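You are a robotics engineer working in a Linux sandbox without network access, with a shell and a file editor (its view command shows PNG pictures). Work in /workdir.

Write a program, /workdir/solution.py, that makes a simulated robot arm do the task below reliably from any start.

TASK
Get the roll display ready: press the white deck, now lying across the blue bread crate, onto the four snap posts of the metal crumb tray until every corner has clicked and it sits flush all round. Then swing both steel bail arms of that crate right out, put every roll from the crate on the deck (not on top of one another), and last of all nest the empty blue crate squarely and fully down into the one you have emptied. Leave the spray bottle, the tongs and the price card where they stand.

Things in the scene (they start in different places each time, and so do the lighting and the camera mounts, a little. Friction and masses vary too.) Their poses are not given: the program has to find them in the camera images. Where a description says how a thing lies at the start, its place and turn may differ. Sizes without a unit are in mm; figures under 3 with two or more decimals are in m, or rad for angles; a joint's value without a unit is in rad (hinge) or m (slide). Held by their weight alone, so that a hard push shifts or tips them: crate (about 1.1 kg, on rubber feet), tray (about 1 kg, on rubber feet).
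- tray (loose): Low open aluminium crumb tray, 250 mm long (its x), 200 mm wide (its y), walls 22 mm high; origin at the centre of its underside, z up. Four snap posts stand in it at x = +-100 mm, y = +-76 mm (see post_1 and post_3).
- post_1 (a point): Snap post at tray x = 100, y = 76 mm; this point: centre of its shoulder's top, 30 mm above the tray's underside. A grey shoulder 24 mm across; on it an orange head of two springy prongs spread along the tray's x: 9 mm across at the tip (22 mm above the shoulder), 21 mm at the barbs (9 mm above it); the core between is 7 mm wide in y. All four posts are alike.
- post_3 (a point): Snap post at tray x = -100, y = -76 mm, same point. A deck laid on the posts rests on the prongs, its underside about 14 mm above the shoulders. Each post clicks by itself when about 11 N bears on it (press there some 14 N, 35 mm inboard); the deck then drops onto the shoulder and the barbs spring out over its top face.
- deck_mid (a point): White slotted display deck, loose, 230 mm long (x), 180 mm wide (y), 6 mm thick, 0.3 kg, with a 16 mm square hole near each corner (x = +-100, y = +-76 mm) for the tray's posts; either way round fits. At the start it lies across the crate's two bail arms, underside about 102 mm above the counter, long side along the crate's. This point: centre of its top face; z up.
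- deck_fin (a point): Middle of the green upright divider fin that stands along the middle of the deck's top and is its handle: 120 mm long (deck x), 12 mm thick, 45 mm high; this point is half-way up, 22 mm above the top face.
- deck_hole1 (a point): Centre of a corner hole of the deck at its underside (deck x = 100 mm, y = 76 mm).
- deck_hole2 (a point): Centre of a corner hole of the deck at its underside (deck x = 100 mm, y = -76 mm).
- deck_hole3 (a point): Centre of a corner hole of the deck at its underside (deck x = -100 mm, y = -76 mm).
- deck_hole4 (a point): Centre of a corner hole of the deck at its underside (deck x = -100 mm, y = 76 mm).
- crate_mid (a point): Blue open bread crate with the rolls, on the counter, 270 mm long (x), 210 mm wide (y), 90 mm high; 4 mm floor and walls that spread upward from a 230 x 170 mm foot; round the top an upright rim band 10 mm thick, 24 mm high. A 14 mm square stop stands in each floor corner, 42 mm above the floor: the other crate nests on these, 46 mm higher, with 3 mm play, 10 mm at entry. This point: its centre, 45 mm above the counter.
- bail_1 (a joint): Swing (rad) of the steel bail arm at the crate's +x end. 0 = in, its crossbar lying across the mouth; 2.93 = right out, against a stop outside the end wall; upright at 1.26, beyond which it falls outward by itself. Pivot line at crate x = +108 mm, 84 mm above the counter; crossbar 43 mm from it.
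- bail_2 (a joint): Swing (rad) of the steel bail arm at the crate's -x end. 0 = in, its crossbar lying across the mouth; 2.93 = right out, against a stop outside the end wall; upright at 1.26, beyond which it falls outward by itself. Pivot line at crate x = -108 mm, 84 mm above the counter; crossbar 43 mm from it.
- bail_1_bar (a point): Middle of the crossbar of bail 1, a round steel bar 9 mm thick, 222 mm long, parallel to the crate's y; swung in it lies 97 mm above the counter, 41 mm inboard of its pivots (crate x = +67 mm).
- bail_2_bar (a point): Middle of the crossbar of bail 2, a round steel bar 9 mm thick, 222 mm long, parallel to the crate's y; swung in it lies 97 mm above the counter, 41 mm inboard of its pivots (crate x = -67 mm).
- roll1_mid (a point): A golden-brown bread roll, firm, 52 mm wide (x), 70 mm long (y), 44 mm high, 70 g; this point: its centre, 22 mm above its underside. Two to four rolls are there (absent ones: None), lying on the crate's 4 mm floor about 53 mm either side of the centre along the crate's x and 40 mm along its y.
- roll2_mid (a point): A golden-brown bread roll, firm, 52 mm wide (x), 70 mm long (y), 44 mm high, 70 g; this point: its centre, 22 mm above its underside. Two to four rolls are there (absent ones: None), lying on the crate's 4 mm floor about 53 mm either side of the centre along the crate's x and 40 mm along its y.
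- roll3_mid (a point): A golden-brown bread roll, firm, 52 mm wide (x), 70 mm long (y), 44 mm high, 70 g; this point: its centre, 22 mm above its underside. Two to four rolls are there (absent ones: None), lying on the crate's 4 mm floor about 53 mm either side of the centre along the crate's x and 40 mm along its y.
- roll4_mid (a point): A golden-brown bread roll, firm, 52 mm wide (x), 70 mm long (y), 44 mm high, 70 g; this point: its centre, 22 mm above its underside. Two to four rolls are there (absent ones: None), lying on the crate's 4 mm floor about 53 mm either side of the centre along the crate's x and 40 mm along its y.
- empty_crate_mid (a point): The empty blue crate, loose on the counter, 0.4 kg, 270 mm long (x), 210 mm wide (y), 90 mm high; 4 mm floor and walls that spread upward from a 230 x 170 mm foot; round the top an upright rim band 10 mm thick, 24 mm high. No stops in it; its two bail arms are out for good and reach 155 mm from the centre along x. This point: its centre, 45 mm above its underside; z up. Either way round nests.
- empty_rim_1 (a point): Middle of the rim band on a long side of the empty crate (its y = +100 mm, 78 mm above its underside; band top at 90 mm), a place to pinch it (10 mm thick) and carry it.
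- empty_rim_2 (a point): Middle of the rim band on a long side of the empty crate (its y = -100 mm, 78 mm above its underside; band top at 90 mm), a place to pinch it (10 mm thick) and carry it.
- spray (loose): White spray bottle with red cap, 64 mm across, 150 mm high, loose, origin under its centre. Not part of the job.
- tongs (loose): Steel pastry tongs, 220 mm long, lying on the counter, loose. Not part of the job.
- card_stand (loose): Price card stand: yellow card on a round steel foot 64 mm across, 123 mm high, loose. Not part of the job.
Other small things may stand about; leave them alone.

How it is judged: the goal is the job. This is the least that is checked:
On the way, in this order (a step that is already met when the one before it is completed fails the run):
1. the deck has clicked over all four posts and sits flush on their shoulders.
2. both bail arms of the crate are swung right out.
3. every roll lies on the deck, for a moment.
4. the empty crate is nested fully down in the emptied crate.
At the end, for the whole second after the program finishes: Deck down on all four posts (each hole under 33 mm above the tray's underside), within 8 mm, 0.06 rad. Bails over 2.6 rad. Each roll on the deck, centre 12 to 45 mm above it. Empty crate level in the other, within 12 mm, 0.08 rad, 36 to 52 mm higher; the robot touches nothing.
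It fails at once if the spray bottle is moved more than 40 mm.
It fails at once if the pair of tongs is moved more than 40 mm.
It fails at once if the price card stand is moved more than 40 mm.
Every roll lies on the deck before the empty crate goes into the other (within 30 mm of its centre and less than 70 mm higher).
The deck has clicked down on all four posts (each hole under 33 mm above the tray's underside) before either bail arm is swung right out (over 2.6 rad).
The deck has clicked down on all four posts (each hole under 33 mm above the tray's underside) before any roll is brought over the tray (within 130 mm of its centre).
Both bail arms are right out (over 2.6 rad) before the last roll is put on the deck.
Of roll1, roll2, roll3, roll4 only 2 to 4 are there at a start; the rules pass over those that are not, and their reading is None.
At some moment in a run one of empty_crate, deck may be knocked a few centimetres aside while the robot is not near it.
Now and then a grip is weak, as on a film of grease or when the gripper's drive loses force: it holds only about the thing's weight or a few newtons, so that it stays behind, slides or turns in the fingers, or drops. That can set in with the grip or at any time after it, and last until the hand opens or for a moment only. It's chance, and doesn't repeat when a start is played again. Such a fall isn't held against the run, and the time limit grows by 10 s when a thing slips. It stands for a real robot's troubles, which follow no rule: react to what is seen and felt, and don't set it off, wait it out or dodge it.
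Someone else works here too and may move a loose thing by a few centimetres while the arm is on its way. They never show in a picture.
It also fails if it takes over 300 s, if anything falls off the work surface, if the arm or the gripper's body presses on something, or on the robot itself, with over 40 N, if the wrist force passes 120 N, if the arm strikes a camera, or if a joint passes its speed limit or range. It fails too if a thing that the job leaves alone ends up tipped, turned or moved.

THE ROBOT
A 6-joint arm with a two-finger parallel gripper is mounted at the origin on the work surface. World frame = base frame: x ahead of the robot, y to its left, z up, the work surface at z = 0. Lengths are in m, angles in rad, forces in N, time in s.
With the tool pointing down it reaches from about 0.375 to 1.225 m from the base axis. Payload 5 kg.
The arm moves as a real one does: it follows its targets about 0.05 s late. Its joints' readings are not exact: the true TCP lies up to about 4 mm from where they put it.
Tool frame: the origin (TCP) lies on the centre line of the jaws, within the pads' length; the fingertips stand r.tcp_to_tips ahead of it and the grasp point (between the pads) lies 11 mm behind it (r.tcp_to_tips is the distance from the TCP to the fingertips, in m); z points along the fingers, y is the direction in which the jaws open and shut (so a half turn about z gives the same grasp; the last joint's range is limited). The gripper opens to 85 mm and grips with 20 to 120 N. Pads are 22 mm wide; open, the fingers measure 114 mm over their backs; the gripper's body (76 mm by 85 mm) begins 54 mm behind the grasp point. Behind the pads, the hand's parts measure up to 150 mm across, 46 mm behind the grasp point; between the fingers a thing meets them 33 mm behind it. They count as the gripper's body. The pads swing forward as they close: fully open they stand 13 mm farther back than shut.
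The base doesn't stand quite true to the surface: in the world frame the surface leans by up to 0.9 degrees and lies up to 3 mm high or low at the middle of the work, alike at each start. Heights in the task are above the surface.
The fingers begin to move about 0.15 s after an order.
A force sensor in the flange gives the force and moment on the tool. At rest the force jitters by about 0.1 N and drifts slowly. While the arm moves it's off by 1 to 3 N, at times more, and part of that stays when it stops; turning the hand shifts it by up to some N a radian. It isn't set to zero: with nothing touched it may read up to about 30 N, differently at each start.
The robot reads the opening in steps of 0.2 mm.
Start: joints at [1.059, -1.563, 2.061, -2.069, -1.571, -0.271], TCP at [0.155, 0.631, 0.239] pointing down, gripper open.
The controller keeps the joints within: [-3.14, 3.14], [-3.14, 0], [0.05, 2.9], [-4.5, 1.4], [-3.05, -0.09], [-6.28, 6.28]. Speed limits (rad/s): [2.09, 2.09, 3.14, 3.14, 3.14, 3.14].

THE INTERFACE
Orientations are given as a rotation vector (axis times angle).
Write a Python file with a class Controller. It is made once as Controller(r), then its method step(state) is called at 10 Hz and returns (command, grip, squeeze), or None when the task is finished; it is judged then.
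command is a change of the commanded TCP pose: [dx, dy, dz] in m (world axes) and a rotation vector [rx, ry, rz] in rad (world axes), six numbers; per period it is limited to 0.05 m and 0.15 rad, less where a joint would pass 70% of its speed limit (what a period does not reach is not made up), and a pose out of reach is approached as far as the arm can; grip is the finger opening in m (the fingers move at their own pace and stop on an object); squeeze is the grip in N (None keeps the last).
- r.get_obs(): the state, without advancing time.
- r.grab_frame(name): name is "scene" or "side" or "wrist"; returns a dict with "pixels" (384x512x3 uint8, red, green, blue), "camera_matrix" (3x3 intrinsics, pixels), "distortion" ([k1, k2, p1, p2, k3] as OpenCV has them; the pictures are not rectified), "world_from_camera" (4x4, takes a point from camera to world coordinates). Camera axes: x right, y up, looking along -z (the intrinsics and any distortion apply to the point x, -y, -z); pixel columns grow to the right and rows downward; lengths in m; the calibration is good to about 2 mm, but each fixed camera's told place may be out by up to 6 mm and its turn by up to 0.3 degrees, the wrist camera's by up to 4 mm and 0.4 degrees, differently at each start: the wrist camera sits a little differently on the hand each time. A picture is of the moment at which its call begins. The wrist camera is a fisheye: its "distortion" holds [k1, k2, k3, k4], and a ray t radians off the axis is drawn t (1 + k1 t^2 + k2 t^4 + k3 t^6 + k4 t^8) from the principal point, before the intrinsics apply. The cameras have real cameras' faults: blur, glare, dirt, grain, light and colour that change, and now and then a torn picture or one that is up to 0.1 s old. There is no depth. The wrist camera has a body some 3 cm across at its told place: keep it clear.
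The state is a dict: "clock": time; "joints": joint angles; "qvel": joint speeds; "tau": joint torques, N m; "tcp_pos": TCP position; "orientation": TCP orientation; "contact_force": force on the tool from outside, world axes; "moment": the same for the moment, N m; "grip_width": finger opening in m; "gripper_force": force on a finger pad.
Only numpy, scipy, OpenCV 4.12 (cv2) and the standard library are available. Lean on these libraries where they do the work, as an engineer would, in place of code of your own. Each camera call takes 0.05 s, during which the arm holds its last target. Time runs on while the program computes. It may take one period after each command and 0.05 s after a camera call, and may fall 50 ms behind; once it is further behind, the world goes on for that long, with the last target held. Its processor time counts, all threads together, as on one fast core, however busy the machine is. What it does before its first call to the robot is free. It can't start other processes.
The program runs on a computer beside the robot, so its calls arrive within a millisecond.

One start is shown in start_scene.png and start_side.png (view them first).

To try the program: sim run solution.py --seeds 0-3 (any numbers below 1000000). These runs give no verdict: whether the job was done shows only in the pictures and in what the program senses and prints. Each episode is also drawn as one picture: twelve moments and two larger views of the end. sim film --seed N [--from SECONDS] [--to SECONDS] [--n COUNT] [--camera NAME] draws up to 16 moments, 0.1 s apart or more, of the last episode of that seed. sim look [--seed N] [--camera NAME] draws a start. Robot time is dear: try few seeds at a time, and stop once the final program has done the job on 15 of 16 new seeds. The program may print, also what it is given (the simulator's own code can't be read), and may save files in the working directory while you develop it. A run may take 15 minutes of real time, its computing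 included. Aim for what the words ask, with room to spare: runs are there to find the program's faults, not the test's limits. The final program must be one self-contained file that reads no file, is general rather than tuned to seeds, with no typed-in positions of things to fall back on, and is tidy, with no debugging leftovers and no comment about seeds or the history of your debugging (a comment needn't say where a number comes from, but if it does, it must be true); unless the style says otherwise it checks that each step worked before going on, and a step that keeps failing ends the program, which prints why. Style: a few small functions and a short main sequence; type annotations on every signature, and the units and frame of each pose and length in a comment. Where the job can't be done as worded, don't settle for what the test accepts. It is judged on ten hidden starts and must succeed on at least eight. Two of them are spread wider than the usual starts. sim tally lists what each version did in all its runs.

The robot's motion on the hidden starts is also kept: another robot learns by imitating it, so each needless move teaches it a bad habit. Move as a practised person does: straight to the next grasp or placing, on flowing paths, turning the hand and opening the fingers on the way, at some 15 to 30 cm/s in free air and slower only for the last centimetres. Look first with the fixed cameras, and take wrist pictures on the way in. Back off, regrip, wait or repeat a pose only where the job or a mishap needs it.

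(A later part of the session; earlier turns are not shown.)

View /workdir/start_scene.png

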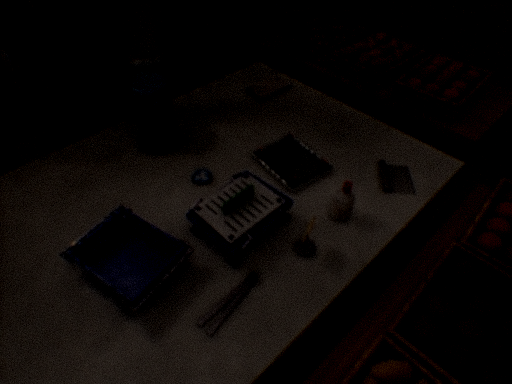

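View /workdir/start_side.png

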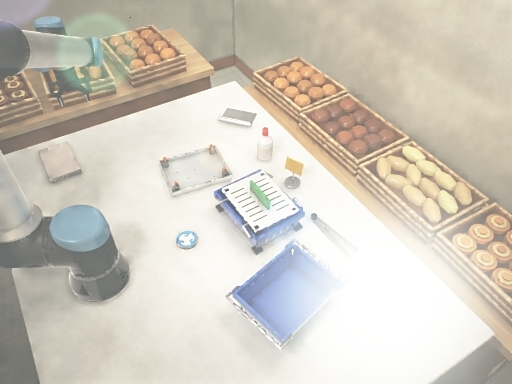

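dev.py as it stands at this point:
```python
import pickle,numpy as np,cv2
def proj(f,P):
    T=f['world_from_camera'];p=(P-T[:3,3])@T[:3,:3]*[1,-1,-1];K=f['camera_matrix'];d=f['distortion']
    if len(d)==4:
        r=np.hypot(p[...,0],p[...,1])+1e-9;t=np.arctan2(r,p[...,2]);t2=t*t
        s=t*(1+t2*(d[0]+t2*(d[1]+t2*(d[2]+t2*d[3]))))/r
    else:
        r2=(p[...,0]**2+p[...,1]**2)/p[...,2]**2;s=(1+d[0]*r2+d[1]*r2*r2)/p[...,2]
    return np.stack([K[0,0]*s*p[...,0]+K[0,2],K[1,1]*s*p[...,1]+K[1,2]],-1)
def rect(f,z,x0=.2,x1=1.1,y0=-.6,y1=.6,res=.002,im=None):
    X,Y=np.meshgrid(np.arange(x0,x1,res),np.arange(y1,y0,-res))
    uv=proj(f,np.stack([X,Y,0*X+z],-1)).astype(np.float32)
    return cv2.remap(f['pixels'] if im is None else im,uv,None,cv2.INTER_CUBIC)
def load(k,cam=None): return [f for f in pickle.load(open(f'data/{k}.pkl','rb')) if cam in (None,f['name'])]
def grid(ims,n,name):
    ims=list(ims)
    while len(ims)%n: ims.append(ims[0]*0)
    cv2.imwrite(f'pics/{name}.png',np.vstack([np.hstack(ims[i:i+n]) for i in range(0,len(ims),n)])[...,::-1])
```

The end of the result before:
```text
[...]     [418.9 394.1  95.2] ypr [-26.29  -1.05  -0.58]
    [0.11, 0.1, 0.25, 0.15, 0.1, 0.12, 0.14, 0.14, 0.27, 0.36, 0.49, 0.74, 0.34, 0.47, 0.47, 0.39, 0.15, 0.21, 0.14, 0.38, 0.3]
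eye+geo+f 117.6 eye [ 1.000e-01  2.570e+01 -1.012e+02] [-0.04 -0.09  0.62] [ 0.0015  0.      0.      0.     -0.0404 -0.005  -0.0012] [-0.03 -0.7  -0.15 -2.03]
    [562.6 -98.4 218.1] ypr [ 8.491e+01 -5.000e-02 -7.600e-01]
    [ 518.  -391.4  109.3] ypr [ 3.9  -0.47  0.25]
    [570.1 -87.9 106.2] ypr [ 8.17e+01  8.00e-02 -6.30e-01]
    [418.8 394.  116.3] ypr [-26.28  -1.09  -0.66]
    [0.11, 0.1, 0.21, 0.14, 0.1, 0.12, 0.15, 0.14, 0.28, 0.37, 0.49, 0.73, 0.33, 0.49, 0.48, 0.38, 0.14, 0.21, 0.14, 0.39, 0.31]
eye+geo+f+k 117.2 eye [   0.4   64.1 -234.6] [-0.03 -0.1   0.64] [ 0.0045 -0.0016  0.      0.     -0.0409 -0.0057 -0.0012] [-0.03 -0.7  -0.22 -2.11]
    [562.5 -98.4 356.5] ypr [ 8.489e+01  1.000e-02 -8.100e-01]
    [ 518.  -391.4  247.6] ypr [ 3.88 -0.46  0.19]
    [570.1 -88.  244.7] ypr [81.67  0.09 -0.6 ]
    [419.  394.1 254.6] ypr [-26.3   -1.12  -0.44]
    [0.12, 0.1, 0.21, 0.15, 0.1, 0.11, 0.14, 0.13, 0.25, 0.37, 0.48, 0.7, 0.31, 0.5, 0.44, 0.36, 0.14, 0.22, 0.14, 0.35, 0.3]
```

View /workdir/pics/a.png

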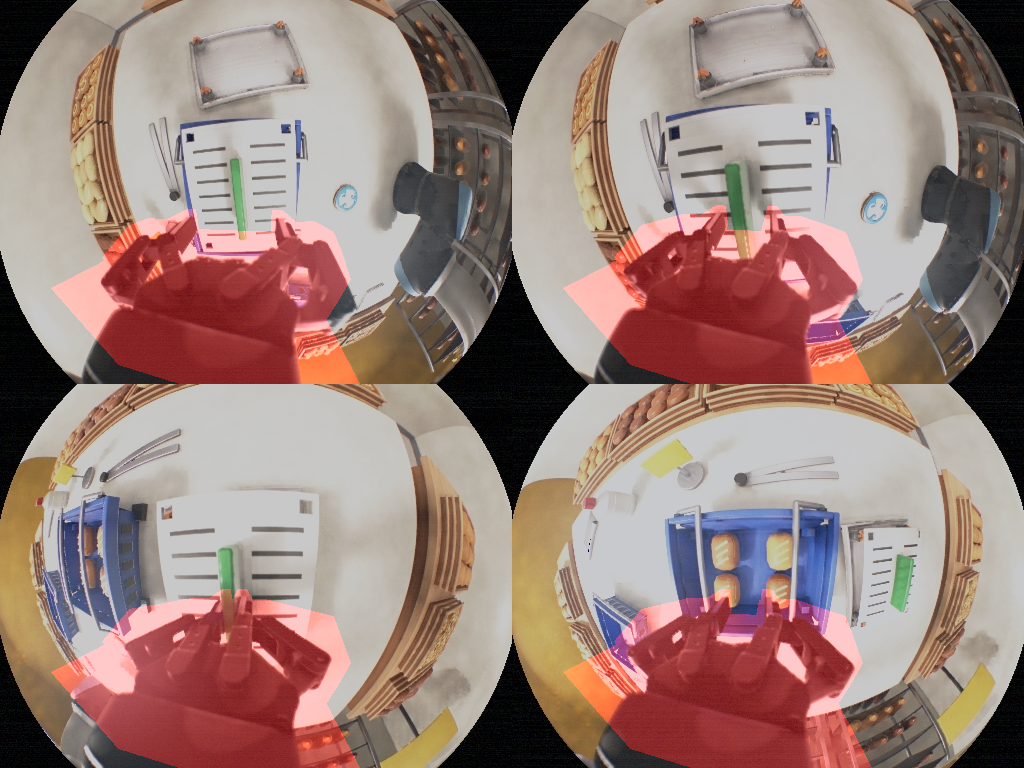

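```bash
cd /workdir; cat > solution.py <<'E'
"""Snap the deck onto the tray, swing the bails out, lay out the rolls, nest the empty crate.

Units: m, rad, N, s. A pose is a 4x4 matrix, in the world frame unless its comment says otherwise.
Frames: tray and crates have their origin under their centre, the deck at the centre of its top
face, a roll at its centre; all have z up. The hand frame lies at the TCP with z pointing back
along the fingers (up), y along the jaws and x towards the wrist camera.
"""
from __future__ import annotations

from collections.abc import Callable, Generator, Sequence
from dataclasses import dataclass, field
from itertools import product
from typing import Any

import cv2
import numpy as np
from scipy.spatial.transform import Rotation

cv2.setNumThreads(1)
inv, norm = np.linalg.inv, np.linalg.norm
Array = np.ndarray
Steps = Generator[None, None, Any]  # an action; it yields once per control period

PERIOD = 0.1                       # s
FAST, EASY, SLOW = 0.28, 0.16, 0.06  # m/s: free air, close to things, last centimetres
TURN_RADIUS = 0.2                  # m of travel that take as long as one radian of turn
RAMP = 4                           # periods over which a stroke speeds up or slows down
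BUMP = 28.0                        # N of unexpected force that stop a stroke
TRIES = 5
OVER_ALL = 0.170                   # m above the counter: clears the spray bottle, the tallest thing
DECK_ON_CRATE, DECK_ON_TRAY = 0.108, 0.036  # m, the deck's top above the counter
POST_TIPS = 0.058                  # m, the deck's top above the counter as it meets the posts' tips
NESTED = 0.046                     # m, one crate's underside above the other's
ROLL_HALF, CRATE_FLOOR = 0.022, 0.004       # m
CORNERS = list(product((0.1, -0.1), (0.076, -0.076)))  # m, posts and holes, tray or deck frame
FLIP = np.diag([1.0, -1.0, -1.0, 1.0])      # half a turn about x


class Mishap(Exception):
    """A step did not work out; the message says why."""


# ---------------------------------------------------------------- geometry

def pose(x: float = 0, y: float = 0, z: float = 0,
         yaw: float = 0, pitch: float = 0, roll: float = 0) -> Array:
    """Pose from a position (m) and intrinsic z-y-x angles (rad)."""
    out = np.eye(4)
    out[:3, :3] = Rotation.from_euler("ZYX", (yaw, pitch, roll)).as_matrix()
    out[:3, 3] = x, y, z
    return out


def coords(frame: Array) -> Array:
    """Inverse of pose()."""
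    return np.r_[frame[:3, 3], Rotation.from_matrix(frame[:3, :3]).as_euler("ZYX")]


def from_twist(twist: Array) -> Array:
    """Pose from a shift (m) and a rotation vector (rad)."""
    out = np.eye(4)
    out[:3, :3], out[:3, 3] = cv2.Rodrigues(twist[3:])[0], twist[:3]
    return out


def to_twist(frame: Array) -> Array:
    """Inverse of from_twist()."""
    return np.r_[frame[:3, 3], Rotation.from_matrix(frame[:3, :3]).as_rotvec()]


def apply(frame: Array, points: Array) -> Array:
    return points @ frame[:3, :3].T + frame[:3, 3]


def unit(vectors: Array) -> Array:
    return vectors / (norm(vectors, axis=-1, keepdims=True) + 1e-12)


def raised(frame: Array, lift: float) -> Array:
    """The pose moved `lift` m along world z."""
    return pose(z=lift) @ frame


def at_height(frame: Array, z: float) -> Array:
    """The pose moved to world height `z` m."""
    return raised(frame, z - frame[2, 3])


def apart(a: Array, b: Array) -> float:
    """Horizontal distance of two poses, m."""
    return float(norm(a[:2, 3] - b[:2, 3]))


def lean(frame: Array) -> float:
    """Angle between a pose's z and its parent's, rad."""
    return float(np.arccos(np.clip(frame[2, 2], -1, 1)))


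def both_ways(frame: Array) -> list[Array]:
    return [frame, frame @ pose(yaw=np.pi)]


def rectangle(half_x: float, half_y: float, z: float, x: float = 0, y: float = 0) -> Array:
    return np.array([(x + i * half_x, y + j * half_y, z) for i, j in product((1, -1), repeat=2)])


def oval(half_x: float, half_y: float, z: float, power: float = 2.8) -> Array:
    angle = np.linspace(0, 2 * np.pi, 20, endpoint=False)
    ring = np.c_[np.cos(angle), np.sin(angle)]
    ring /= norm(ring, ord=power, axis=1, keepdims=True)
    return np.c_[ring * (half_x, half_y), np.full(len(ring), z)]


# ---------------------------------------------------------------- what things look like

@dataclass(frozen=True)
class Shape:
    """Convex parts that stand out from their surroundings in one mix of colours."""
    colour: tuple[float, float, float]  # weights of red, green and blue; high on the parts
    parts: list[Array]                  # vertices, m, in the thing's frame
    level: float                        # m, height of the plane in which it is searched for
    cell: float                         # m, resolution of that search
    spacing: float                      # m between samples of its outline


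DARK, GREEN, BLUE, ORANGE = (-.33, -.33, -.33), (-.5, 1, -.5), (-.5, -.5, 1), (1, 0, -1)
SLOTS = Shape(DARK, [rectangle(.0025, .027, 0, .025 * i, y)
                     for i in range(-3, 4) for y in (-.046, .046)], 0, .0025, .009)
FIN = Shape(GREEN, [np.r_[rectangle(.06, .006, 0), rectangle(.06, .006, .045)]], .022, .004, .008)
HEADS = Shape(ORANGE, [np.r_[rectangle(.004, .0045, .032, *c), rectangle(.0105, .0045, .039, *c),
                             rectangle(.0045, .0045, .052, *c)] for c in CORNERS], .042, .003, .003)
SHOULDERS = Shape(DARK, [np.r_[oval(.012, .012, .004, 2), oval(.012, .012, .034, 2)] + (*c, 0)
                         for c in CORNERS], .02, .004, .006)
CRATE = Shape(BLUE, [np.r_[rectangle(.135, .105, .09), rectangle(.135, .105, .066),
                           rectangle(.115, .085, 0)]], .09, .004, .007)
ROLL = Shape(ORANGE, [np.r_[oval(.016, .024, -.022), oval(.026, .035, -.008),
                            oval(.026, .035, .006), oval(.016, .024, .021)]], 0, .003, .005)
PLATE = rectangle(.12, .095, 0)  # m, deck frame: what the deck hides, with a margin


class View:
    """One white-balanced picture, with its camera model and the hand's pose at that moment."""

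    def __init__(self, frames: Sequence[dict], hand: Array, opening: float, mount: Array) -> None:
        self.matrix, self.distortion = frames[0]["camera_matrix"], frames[0]["distortion"]
        self.told = frames[0]["world_from_camera"] @ FLIP  # camera pose: z ahead, y down
        self.on_wrist = len(self.distortion) == 4
        self.camera = self.told @ mount if self.on_wrist else self.told
        self.hand = hand
        image = np.mean([frame["pixels"] for frame in frames], axis=0, dtype=np.float32)
        self.clear = np.ones(image.shape[:2], np.float32)  # 0 where something is in the way
        if self.on_wrist:
            self.hide_gripper(opening)
        middle = image[60:300:4, 110:400:4].reshape(-1, 3)
        brightness = middle.sum(axis=1)
        counter = np.median(middle[brightness >= np.percentile(brightness, 60)], axis=0)
        self.image = image / np.maximum(counter, 4)

    def hide_gripper(self, opening: float) -> None:
        left, right = 226 - 390 * opening, 237 + 480 * opening  # px, the fingertips' columns
        outline = [(60, 384), (92, 260), (left - 50, 228), (left - 6, 209), (left + 6, 209),
                   (left + 6, 252), (right - 8, 252), (right - 8, 207), (right + 8, 207),
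                   (right + 48, 232), (360, 290), (360, 340), (310, 384)]
        cv2.fillPoly(self.clear, [np.int32(outline)], 0)

    def hide(self, frame: Array, vertices: Array) -> None:
        """Mask the convex body with these vertices (m, in `frame`)."""
        dense = np.concatenate([w * vertices[:, None] + (1 - w) * vertices for w in (.25, .5)])
        pixels = self.project(apply(inv(self.camera) @ frame, dense.reshape(-1, 3)))
        cv2.fillConvexPoly(self.clear, cv2.convexHull(np.int32(pixels)), 0)

    def project(self, points: Array) -> Array:
        """Pixels of points (m, camera frame); any array shape, and rays beyond 90 degrees too."""
        k, radius = self.distortion, np.hypot(points[..., 0], points[..., 1]) + 1e-9
        angle = np.arctan2(radius, points[..., 2])
        if self.on_wrist:
            ray, terms = np.minimum(angle, 1.9), [k[3], k[2], k[1], k[0], 1]
        else:
            ray, terms = np.tan(np.minimum(angle, 1.0)), [k[4], k[1], k[0], 1]
        flat = points[..., :2] * (ray * np.polyval(terms, ray * ray) / radius)[..., None]
        return np.float32(flat * self.matrix.diagonal()[:2] + self.matrix[:2, 2])

    def sample(self, colour: Sequence[float], points: Array) -> tuple[Array, Array]:
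        """Colour mix, and whether it can be seen, at a 2-D array of points (m, camera frame)."""
        pixels = self.project(points)
        mix = cv2.remap(self.image, pixels, None, cv2.INTER_LINEAR) @ np.float32(colour)
        return mix, cv2.remap(self.clear, pixels, None, cv2.INTER_LINEAR) > 0.99


# ---------------------------------------------------------------- finding things roughly

def contrast_map(shape: Shape, view: View, plane: Array, cells: int) -> Array:
    """The picture laid onto the x-y plane of `plane`, as local contrast in -1..1."""
    axis = np.arange(-cells, cells + 1, dtype=np.float32) * shape.cell
    to_camera = np.float32(inv(view.camera) @ plane)
    points = axis[:, None] * to_camera[:3, 0] + (axis[:, None] * to_camera[:3, 1])[:, None]
    mix, seen = view.sample(shape.colour, points + to_camera[:3, 3])
    seen = np.float32(seen)
    around = cv2.blur(mix * seen, (11, 11)) / (cv2.blur(seen, (11, 11)) + 1e-3)
    detail = (mix - around) * seen
    return np.tanh(detail / (0.06 + 4 * np.median(np.abs(detail[::3, ::3]))))


def template(shape: Shape, eye: Array, turn: float, cells: int) -> Array:
    """What contrast_map() shows of the shape turned by `turn`, from `eye` (m, plane frame)."""
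    mask, place = np.zeros((2 * cells + 1,) * 2, np.uint8), pose(z=-shape.level, yaw=turn)
    for part in shape.parts:
        rays = apply(place, part) - eye
        flat = eye[:2] - rays[:, :2] * eye[2] / np.minimum(rays[:, 2:], -0.01)
        hull = cv2.convexHull(np.int32((flat / shape.cell + cells) * 16))
        cv2.fillConvexPoly(mask, hull, 255, shift=4)
    detail = np.float32(mask) - cv2.blur(np.float32(mask), (11, 11))
    return detail / (np.abs(detail).sum() + 1)


def score_map(shape: Shape, view: View, guess: Array, reach: float, turns: Array) -> Array:
    """Match for each turn (rad) and each y, x shift of up to `reach` m in the frame of `guess`."""
    plane = guess @ pose(z=shape.level)
    eye = (inv(plane) @ view.camera)[:3, 3]
    size = int((max(norm(part, axis=1).max() for part in shape.parts) + 0.02) / shape.cell)
    seen = contrast_map(shape, view, plane, size + round(reach / shape.cell))
    return np.array([cv2.matchTemplate(seen, template(shape, eye, turn, size), cv2.TM_CCORR)
                     for turn in turns])


def peaks(scores: Array, guess: Array, reach: float, turns: Array,
          count: int = 1) -> list[tuple[float, Array]]:
    """The best separate matches of a score map, as (score, pose)."""
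    best, found = scores.max(axis=0), []
    shifts = np.linspace(-reach, reach, len(best))
    for _ in range(count):
        _, score, _, (col, row) = cv2.minMaxLoc(best)
        turn = turns[scores[:, row, col].argmax()]
        found.append((score, guess @ pose(shifts[col], shifts[row], yaw=turn)))
        best[np.hypot(shifts - shifts[col], shifts[:, None] - shifts[row]) < 0.045] = -1
    return found


def search(shape: Shape, view: View, guess: Array, reach: float, turns: Array,
           count: int = 1) -> list[tuple[float, Array]]:
    return peaks(score_map(shape, view, guess, reach, turns), guess, reach, turns, count)


ANY_TURN = np.linspace(-np.pi / 2, np.pi / 2, 30, endpoint=False)  # rad
SMALL_TURN = np.linspace(-0.35, 0.35, 11)


def search_counter(shapes: Sequence[Shape], views: Sequence[View], height: float,
                   taken: Sequence[Array]) -> Array:
    """Rough pose of a thing `height` m up, anywhere in the arm's reach but at `taken` poses."""
    guess = pose(x=0.5, z=height)  # the middle of the space in front of the robot
    for reach in (0.72, 0.06):
        shifts = np.linspace(-reach, reach, round(reach / 0.002) + 1)
        scores = sum(np.array([cv2.resize(layer, (len(shifts),) * 2) for layer in
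                               score_map(shape, view, guess, reach, ANY_TURN)])
                     for shape, view in product(shapes, views))
        x, y = np.meshgrid(shifts + guess[0, 3], shifts + guess[1, 3])
        free = (np.hypot(x, y) > 0.35) & (np.hypot(x, y) < 1.0)
        for other in taken:
            free &= np.hypot(x - other[0, 3], y - other[1, 3]) > 0.18
        found = peaks(scores * free, guess, reach, ANY_TURN)[0][1]
        guess = pose(*found[:3, 3])
    return found


# ---------------------------------------------------------------- measuring things exactly

@dataclass
class Sighting:
    """Edges found in one picture: each point should lie in a plane through the camera."""
    told: Array      # the camera's pose as reported
    points: Array    # m, thing's frame
    normals: Array   # px per m, camera frame
    frame: Array     # the thing's pose by this picture alone
    share: float = 0.0  # how much of the outline that is in sight agrees with that pose


@dataclass
class Track:
    """A thing, where it is believed to be, and the pictures that say so."""
    shape: Shape
    frame: Array
    play: tuple[float, float] = (0.004, 0.008)  # m, rad: doubt about its height and its lean
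    sightings: list[Sighting] = field(default_factory=list)
    odd: Sighting | None = None                 # the last sighting, if it disagreed
    sure: bool = False                          # the last picture confirmed the pose

    def __post_init__(self) -> None:
        self.expected = self.frame


def outline(shape: Shape, eye: Array) -> tuple[Array, Array]:
    """Points on the shape's outline as seen from `eye`, and its tangents (m, thing's frame)."""
    starts, sides = [], []
    for part in shape.parts:
        rays = part - eye
        axes = np.linalg.svd(unit(rays).mean(axis=0)[None])[2][::-1]
        axes *= np.sign(axes[2] @ rays.mean(axis=0))
        axes[0] *= np.linalg.det(axes)
        local = rays @ axes.T
        flat = np.float32(local[:, :2] / np.maximum(local[:, 2:], 1e-3))
        hull = part[cv2.convexHull(flat, returnPoints=False)[:, 0]]
        starts.append(hull)
        sides.append(np.roll(hull, -1, axis=0) - hull)
    starts, sides = np.concatenate(starts), np.concatenate(sides)
    counts = np.maximum(np.rint(norm(sides, axis=1) / shape.spacing), 1).astype(int)
    side = np.repeat(np.arange(len(sides)), counts)
    along = (np.arange(len(side)) - (np.cumsum(counts) - counts)[side] + 0.5) / counts[side]
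    return starts[side] + along[:, None] * sides[side], unit(sides[side])


def find_edges(shape: Shape, view: View, frame: Array, reach: int) -> tuple[Sighting, int]:
    """The edges within `reach` px of the outline at `frame`, and how many were looked for."""
    to_camera = inv(view.camera) @ frame
    points, tangents = outline(shape, inv(to_camera)[:3, 3])
    rays, tangents = apply(to_camera, points), tangents @ to_camera[:3, :3].T
    pixel = norm(rays, axis=1, keepdims=True) / view.matrix[0, 0]  # m per px at each point
    outward = unit(np.cross(tangents, rays)) * pixel
    offsets = np.arange(-reach - 1, reach + 1.1, 0.5)
    mix, seen = view.sample(shape.colour, rays[:, None] + offsets[:, None] * outward[:, None])
    mix, seen = cv2.GaussianBlur(mix, (5, 1), 1.0), seen.all(axis=1)
    fall, offsets = mix[:, :-2] - mix[:, 2:], offsets[1:-1]
    best = (fall * (1 - 0.5 * (offsets / (reach + 1)) ** 2))[:, 1:-1].argmax(axis=1) + 1
    before, top, after = (fall[np.arange(len(best)), best + i] for i in (-1, 0, 1))
    between = np.clip(0.5 * (before - after) / np.minimum(before - 2 * top + after, -1e-6), -1, 1)
    edge = rays + (offsets[best] + 0.5 * between)[:, None] * outward
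    good = seen & (top > max(0.025, 0.25 * np.percentile(top * seen, 90)))
    normals = unit(np.cross(tangents, edge)) / pixel
    return Sighting(view.told, points[good], normals[good], frame), int(seen.sum())


def misfit(sighting: Sighting, frame: Array, mount: Array) -> tuple[Array, Array, Array]:
    """Edge errors (px) and their derivatives by twists of the thing and of the camera mount."""
    to_camera = inv(sighting.told @ mount) @ frame
    rays, normals = apply(to_camera, sighting.points), sighting.normals
    turned = normals @ to_camera[:3, :3]
    return ((rays * normals).sum(axis=1), np.c_[turned, np.cross(sighting.points, turned)],
            -np.c_[normals, np.cross(rays, normals)])


def adjust(tracks: Sequence[Track], mount: Array, free_mount: bool = False,
           tolerance: float = 0.6) -> Array:
    """Robustly fit the tracks' poses to their sightings; returns the camera mount's correction.

    The unknowns are a twist of the mount and, per track, a twist and a bias of its edges (px).
    Edges more than `tolerance` px off count less, and so do whole pictures that fit badly.
    """
    size, biases = 6 + 7 * len(tracks), np.zeros(len(tracks))
    mount_doubt = np.repeat([0.0025, 0.005], 3) * (1 if free_mount else 1e-4)
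    doubt = np.concatenate([mount_doubt] + [
        [0.1, 0.1, t.play[0], t.play[1], t.play[1], 0.5, 0.3] for t in tracks])
    for _ in range(4):
        drift = np.concatenate([to_twist(mount) * free_mount] + [
            np.r_[to_twist(inv(t.expected) @ t.frame), b] for t, b in zip(tracks, biases)])
        system, target = np.diag(doubt ** -2.0), -drift / doubt ** 2
        for i, track in enumerate(tracks):
            for sighting in track.sightings:
                errors, by_thing, by_mount = misfit(sighting, track.frame, mount)
                errors += biases[i]
                rows = np.zeros((len(errors), size))
                rows[:, :6], rows[:, 6 + 7 * i:12 + 7 * i], rows[:, 12 + 7 * i] = by_mount, by_thing, 1
                weights = 1 / (1 + (errors / tolerance) ** 2)
                weights *= weights.mean() ** 2 if len(track.sightings) > 1 else 1
                system += rows.T * weights @ rows
                target -= rows.T * weights @ errors
        step = np.linalg.solve(system, target)
        mount = mount @ from_twist(step[:6] * free_mount)
        biases += step[12::7]
        for track, twist in zip(tracks, step[6:].reshape(-1, 7)):
            track.frame = track.frame @ from_twist(twist[:6])
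    return mount


def measure(shape: Shape, view: View, guess: Array, play: tuple[float, float],
            reaches: Sequence[int] = (5, 3, 2)) -> Sighting | None:
    """Fit the shape to one picture, starting at `guess`; None if it is not there."""
    trial, mount = Track(shape, guess, play), inv(view.told) @ view.camera
    for reach in reaches:
        sighting, in_sight = find_edges(shape, view, trial.frame, reach)
        if len(sighting.points) < 16:
            return None
        trial.sightings = [sighting]
        adjust([trial], mount, tolerance=0.3 * reach)
    errors = misfit(sighting, trial.frame, mount)[0]
    sighting.frame = trial.frame
    sighting.share = float(np.sum(np.abs(errors - np.median(errors)) < 1) / in_sight)
    return sighting if sighting.share > 0.6 else None


def agree(a: Array, b: Array, shift: float = 0.008) -> bool:
    """Whether two poses are the same but for `shift` m and the like in turn."""
    return apart(a, b) < shift and norm(to_twist(inv(a) @ b)[3:]) < 12 * shift


def observe(track: Track, view: View) -> None:
    """Update a track. One odd picture may be stale; two alike mean that the thing has moved."""
    guess = search(track.shape, view, track.frame, 0.075, SMALL_TURN)[0][1]
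    guess = at_height(guess, guess[2, 3])
    sighting = measure(track.shape, view, guess, (0.01, track.play[1]))
    track.sure = False
    if sighting is None:
        return
    if track.sightings and agree(sighting.frame, track.frame):
        track.sightings, track.sure = track.sightings[-11:] + [sighting], True
    elif not track.sightings or (track.odd and agree(sighting.frame, track.odd.frame)):
        track.sure = bool(track.sightings)
        track.sightings, track.frame = [sighting], sighting.frame
    else:
        track.odd = sighting
        return
    track.odd = None
    adjust([track], inv(view.told) @ view.camera)


def search_fallen(shape: Shape, view: View, near: Array, heights: Sequence[float]) -> Array | None:
    """Pose of a thing that fell close to `near`, at one of `heights` (m) and perhaps aslant."""
    x, y, _, yaw = coords(near)[:4]
    slants = [(0, 0)] + [s for a in (.25, -.25, .5, -.5) for s in ((a, 0), (0, a))]
    turns, found = np.linspace(-0.8, 0.8, 17), []
    for z, slant in product(heights, slants):
        found += search(shape, view, pose(x, y, z, yaw, *slant), 0.15, turns)
    found.sort(key=lambda match: -match[0])
    fits = [measure(shape, view, guess, (0.03, 0.3), (8, 6, 4, 3, 2)) for _, guess in found[:8]]
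    fits = [fit for fit in fits if fit]
    return max(fits, key=lambda fit: fit.share ** 2 * len(fit.points)).frame if fits else None


def colour_at(view: View, colour: Sequence[float], frame: Array, points: Array) -> Array:
    """The colour mix at those of the points (m, in `frame`) that are in sight."""
    mix, seen = view.sample(colour, apply(inv(view.camera) @ frame, points)[None])
    return mix[seen]


def find_rolls(view: View, around: Array, reach: float) -> list[Array]:
    """Poses of the rolls within `reach` m of `around`, which lies at the height of their centres."""
    rolls = []
    for score, guess in search(ROLL, view, around, reach, ANY_TURN[::2], count=6):
        sighting = measure(ROLL, view, guess, (0.005, 0.02)) if score > 0.2 else None
        if sighting and all(apart(sighting.frame, other) > 0.04 for other in rolls):
            crust = colour_at(view, ORANGE, sighting.frame, oval(.016, .024, .012))
            if len(crust) and np.percentile(crust, 25) > 0.1:
                rolls.append(sighting.frame)
    return rolls


def bar_at(end: int, swing: float) -> Array:
    """Pose of a bail's crossbar in the crate frame; `end` is the sign of its x."""
    angle = swing + np.arctan2(0.013, 0.041)
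    return pose(end * (0.108 - 0.043 * np.cos(angle)), 0, 0.084 + 0.043 * np.sin(angle))


def bail_is_in(view: View, crate: Array, end: int) -> bool:
    """Whether a colourless bar lies across the blue and the rolls inside the crate."""
    def tint(x: float) -> float:
        line = np.linspace((x, -0.085, 0), (x, 0.085, 0), 35)
        mix = colour_at(view, BLUE, crate @ bar_at(end, 0), line)
        return float(np.percentile(np.abs(mix), 65)) if len(mix) else np.inf
    tints = [tint(x) for x in np.arange(-0.016, 0.017, 0.002)]
    return min(tints[5:-5]) < 0.35 * max(tints)


# ---------------------------------------------------------------- the arm

class Arm:
    """Moves the hand in strokes that overlap, so that one flows into the next."""

    def __init__(self, robot: Any) -> None:
        self.robot = robot
        self.state = robot.get_obs()
        self.target = coords(self.hand)   # coords() of the commanded hand pose, yaw unwrapped
        self.plan = np.zeros((0, 6))      # changes of the target in the periods to come
        self.opening, self.squeeze = 0.085, 40.0  # m, N
        self.mount = np.eye(4)            # the wrist camera's true pose in its reported one
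        self.bias = np.zeros(3)           # N, hand frame: the force sensor's reading when free
        self.tare()

    @property
    def hand(self) -> Array:
        return from_twist(np.r_[self.state["tcp_pos"], self.state["orientation"]]) @ FLIP

    @property
    def goal(self) -> Array:
        """The hand's pose once the plan has run out."""
        return pose(*(self.target + self.plan.sum(axis=0)))

    @property
    def force(self) -> Array:
        """Force on the hand since the last tare, N, world axes."""
        return self.state["contact_force"] - self.hand[:3, :3] @ self.bias

    @property
    def width(self) -> float:
        return self.state["grip_width"]

    def tare(self) -> None:
        self.bias = self.hand[:3, :3].T @ self.state["contact_force"]

    def look(self, camera: str = "wrist", frames: int = 1) -> View:
        self.state = self.robot.get_obs()
        pictures = [self.robot.grab_frame(camera) for _ in range(frames)]
        return View(pictures, self.hand, self.width, self.mount)

    def command(self) -> Array:
        """Take this period's part of the plan, as a shift and a rotation vector in world axes."""
        before = pose(*self.target)
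        self.target, self.plan = self.target + self.plan[:1].sum(axis=0), self.plan[1:]
        after = pose(*self.target)
        return np.r_[after[:3, 3] - before[:3, 3], to_twist(after @ inv(before))[3:]]

    def route(self, goal: Array) -> tuple[float, Array]:
        """The wrist's effort (rad) and the change of coords() from the plan's end to `goal`."""
        start = self.target + self.plan.sum(axis=0)
        change = coords(goal) - start
        yaws = (change[3] + np.pi) % (2 * np.pi) - np.pi + 2 * np.pi * np.arange(-1, 2)
        swing = np.arctan2(goal[1, 3], goal[0, 3]) - np.arctan2(self.target[1], self.target[0])
        wrist = self.state["joints"][5] + swing - (start[3] - self.target[3]) - yaws
        efforts = np.abs(yaws) + 0.25 * np.abs(wrist) + 2 * np.maximum(np.abs(wrist) - 4, 0)
        change[3] = yaws[efforts.argmin()]
        return float(efforts.min()), change

    def effort(self, goal: Array) -> float:
        return self.route(goal)[0]

    def add(self, changes: Array) -> None:
        plan = np.zeros((max(len(changes), len(self.plan)), 6))
        plan[:len(self.plan)] += self.plan
        plan[:len(changes)] += changes
        self.plan = plan

    def stroke(self, goal: Array, speed: float, ramp: int = RAMP) -> None:
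        """Lay a smooth stroke from the plan's end to `goal` over what is left of the plan."""
        change = self.route(goal)[1]
        length = max(norm(change[:3]), TURN_RADIUS * norm(change[3:]))
        profile = np.convolve(np.ones(int(length / speed / PERIOD) + 1), np.ones(ramp))
        self.add(np.outer(profile / profile.sum(), change))

    def halt(self) -> None:
        self.plan = self.plan[:0]

    def run(self, until: int = 0, each: Callable[[], None] | None = None) -> Steps:
        """Follow the plan until only `until` periods of it are left, calling `each` every period."""
        while len(self.plan) > until:
            yield
            if norm(self.force) > BUMP:
                self.halt()
                raise Mishap("the hand ran into something")
            if each:
                each()

    def move(self, goal: Array, speed: float = FAST, each: Callable[[], None] | None = None) -> Steps:
        """Head for `goal`; returns as the hand starts to slow down, so the next stroke blends in."""
        self.stroke(goal, speed)
        yield from self.run(RAMP - 1, each)

    def steer(self, goal: Array) -> None:
        """Bend the stroke under way so that it ends at `goal`."""
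        change = self.route(goal)[1]
        periods = max(min(len(self.plan), RAMP), int(norm(change[:3]) / EASY / PERIOD) + 1)
        self.add(np.tile(change / periods, (periods, 1)))

    def grip(self, opening: float, squeeze: float | None = None) -> Steps:
        """Finish the plan while the fingers get under way, then wait until they have stopped."""
        yield from self.run(1)
        self.opening, self.squeeze = opening, squeeze or self.squeeze
        for period in range(20):
            before = self.width
            yield
            stopped = period >= 2 and abs(self.width - before) < 0.0005
            if stopped or abs(self.width - opening) < 0.002:
                return

    def press(self, limit: float, floor: float, speed: float) -> Steps:
        """Go down until `limit` N push back or the TCP is at world height `floor` m, yielding
        sideways to what guides the hand. Returns whether the force was met."""
        while self.force[2] < limit:
            if self.hand[2, 3] < floor:
                return False
            side = self.force[:2] * max(0, 1 - 4 / (norm(self.force[:2]) + 1e-6))
            drop = min(speed * PERIOD, max(0.0006, (limit - self.force[2]) / 8000))
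            self.add(np.r_[np.clip(side / 30000, -0.001, 0.001), -drop, 0, 0, 0][None])
            yield
        return True
E
cat > t3.py <<'E'
import time,sys
from solution import *
from dev import load,grid,rect
def mk(fs,mount=np.eye(4)):
    st=fs[0]['state'];return View(fs,from_twist(np.r_[st['tcp_pos'],st['orientation']])@FLIP,st['grip_width'],mount)
def show(T): c=coords(T); return f"{(c[:3]*1000).round(1)} {np.degrees(c[3:]).round(1)}"
if __name__=='__main__':
  ims=[]
  for k in range(12):
    vs=[mk(load(f'cap{k}',c)[:3]) for c in('side','scene')]
    t=time.process_time()
    d=search_counter([FIN],vs,.108,[]);e=search_counter([CRATE],vs,0,[d]);tr=search_counter([HEADS,SHOULDERS],vs,0,[d,e])
    print(k,show(d),show(e),show(tr),round(time.process_time()-t,2))
    im=np.clip(vs[0].image*200,0,255).astype(np.uint8)
    for sh,T in((SLOTS,d),(CRATE,e),(HEADS,tr)):
        c=inv(vs[0].camera)@T
        for q in vs[0].project(apply(c,outline(sh,inv(c)[:3,3])[0])): im[int(np.clip(q[1],0,383)),int(q[0])]=(255,0,255)
    ims.append(im)
  grid(ims,4,'a')
E
OMP_NUM_THREADS=1 python3 t3.py
```

View /workdir/pics/a.png

```text
0 [628. -28. 108.] [84.  0.  0.] [420. 292.   0.] [30.  0.  0.] [ 520. -340.    0.] [-6.  0.  0.] 3.14
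1 [556. -96. 108.] [84.  0.  0.] [412. 408.   0.] [-30.   0.   0.] [ 508. -388.    0.] [6. 0. 0.] 2.41
2 [528. -88. 108.] [-90.   0.   0.] [420. 372.   0.] [-66.   0.   0.] [ 456. -364.    0.] [0. 0. 0.] 2.27
3 [572. -84. 108.] [-90.   0.   0.] [532. 412.   0.] [24.  0.  0.] [ 476. -348.    0.] [-6.  0.  0.] 2.15
4 [ 556. -396.  108.] [-6.  0.  0.] [568.  80.   0.] [84.  0.  0.] [ 532. -108.    0.] [72.  0.  0.] 2.14
5 [560.  12. 108.] [84.  0.  0.] [ 436. -380.    0.] [-6.  0.  0.] [528. 292.   0.] [-6.  0.  0.] 2.26
6 [532.  84. 108.] [84.  0.  0.] [ 560. -392.    0.] [-24.   0.   0.] [468. 364.   0.] [-6.  0.  0.] 2.3
7 [616.  68. 108.] [-90.   0.   0.] [808.  80.   0.] [0. 0. 0.] [ 512. -260.    0.] [6. 0. 0.] 2.36
8 [552. -68. 108.] [-90.   0.   0.] [ 404. -448.    0.] [48.  0.  0.] [544. 292.   0.] [0. 0. 0.] 2.43
9 [516.  68. 108.] [-90.   0.   0.] [ 492. -332.    0.] [42.  0.  0.] [516. 340.   0.] [6. 0. 0.] 2.42
10 [556.  88. 108.] [78.  0.  0.] [444. 396.   0.] [24.  0.  0.] [ 564. -240.    0.] [6. 0. 0.] 2.43
11 [484.  44. 108.] [-6.  0.  0.] [ 436. -380.    0.] [-6.  0.  0.] [464. 332.   0.] [-6.  0.  0.] 2.51
```

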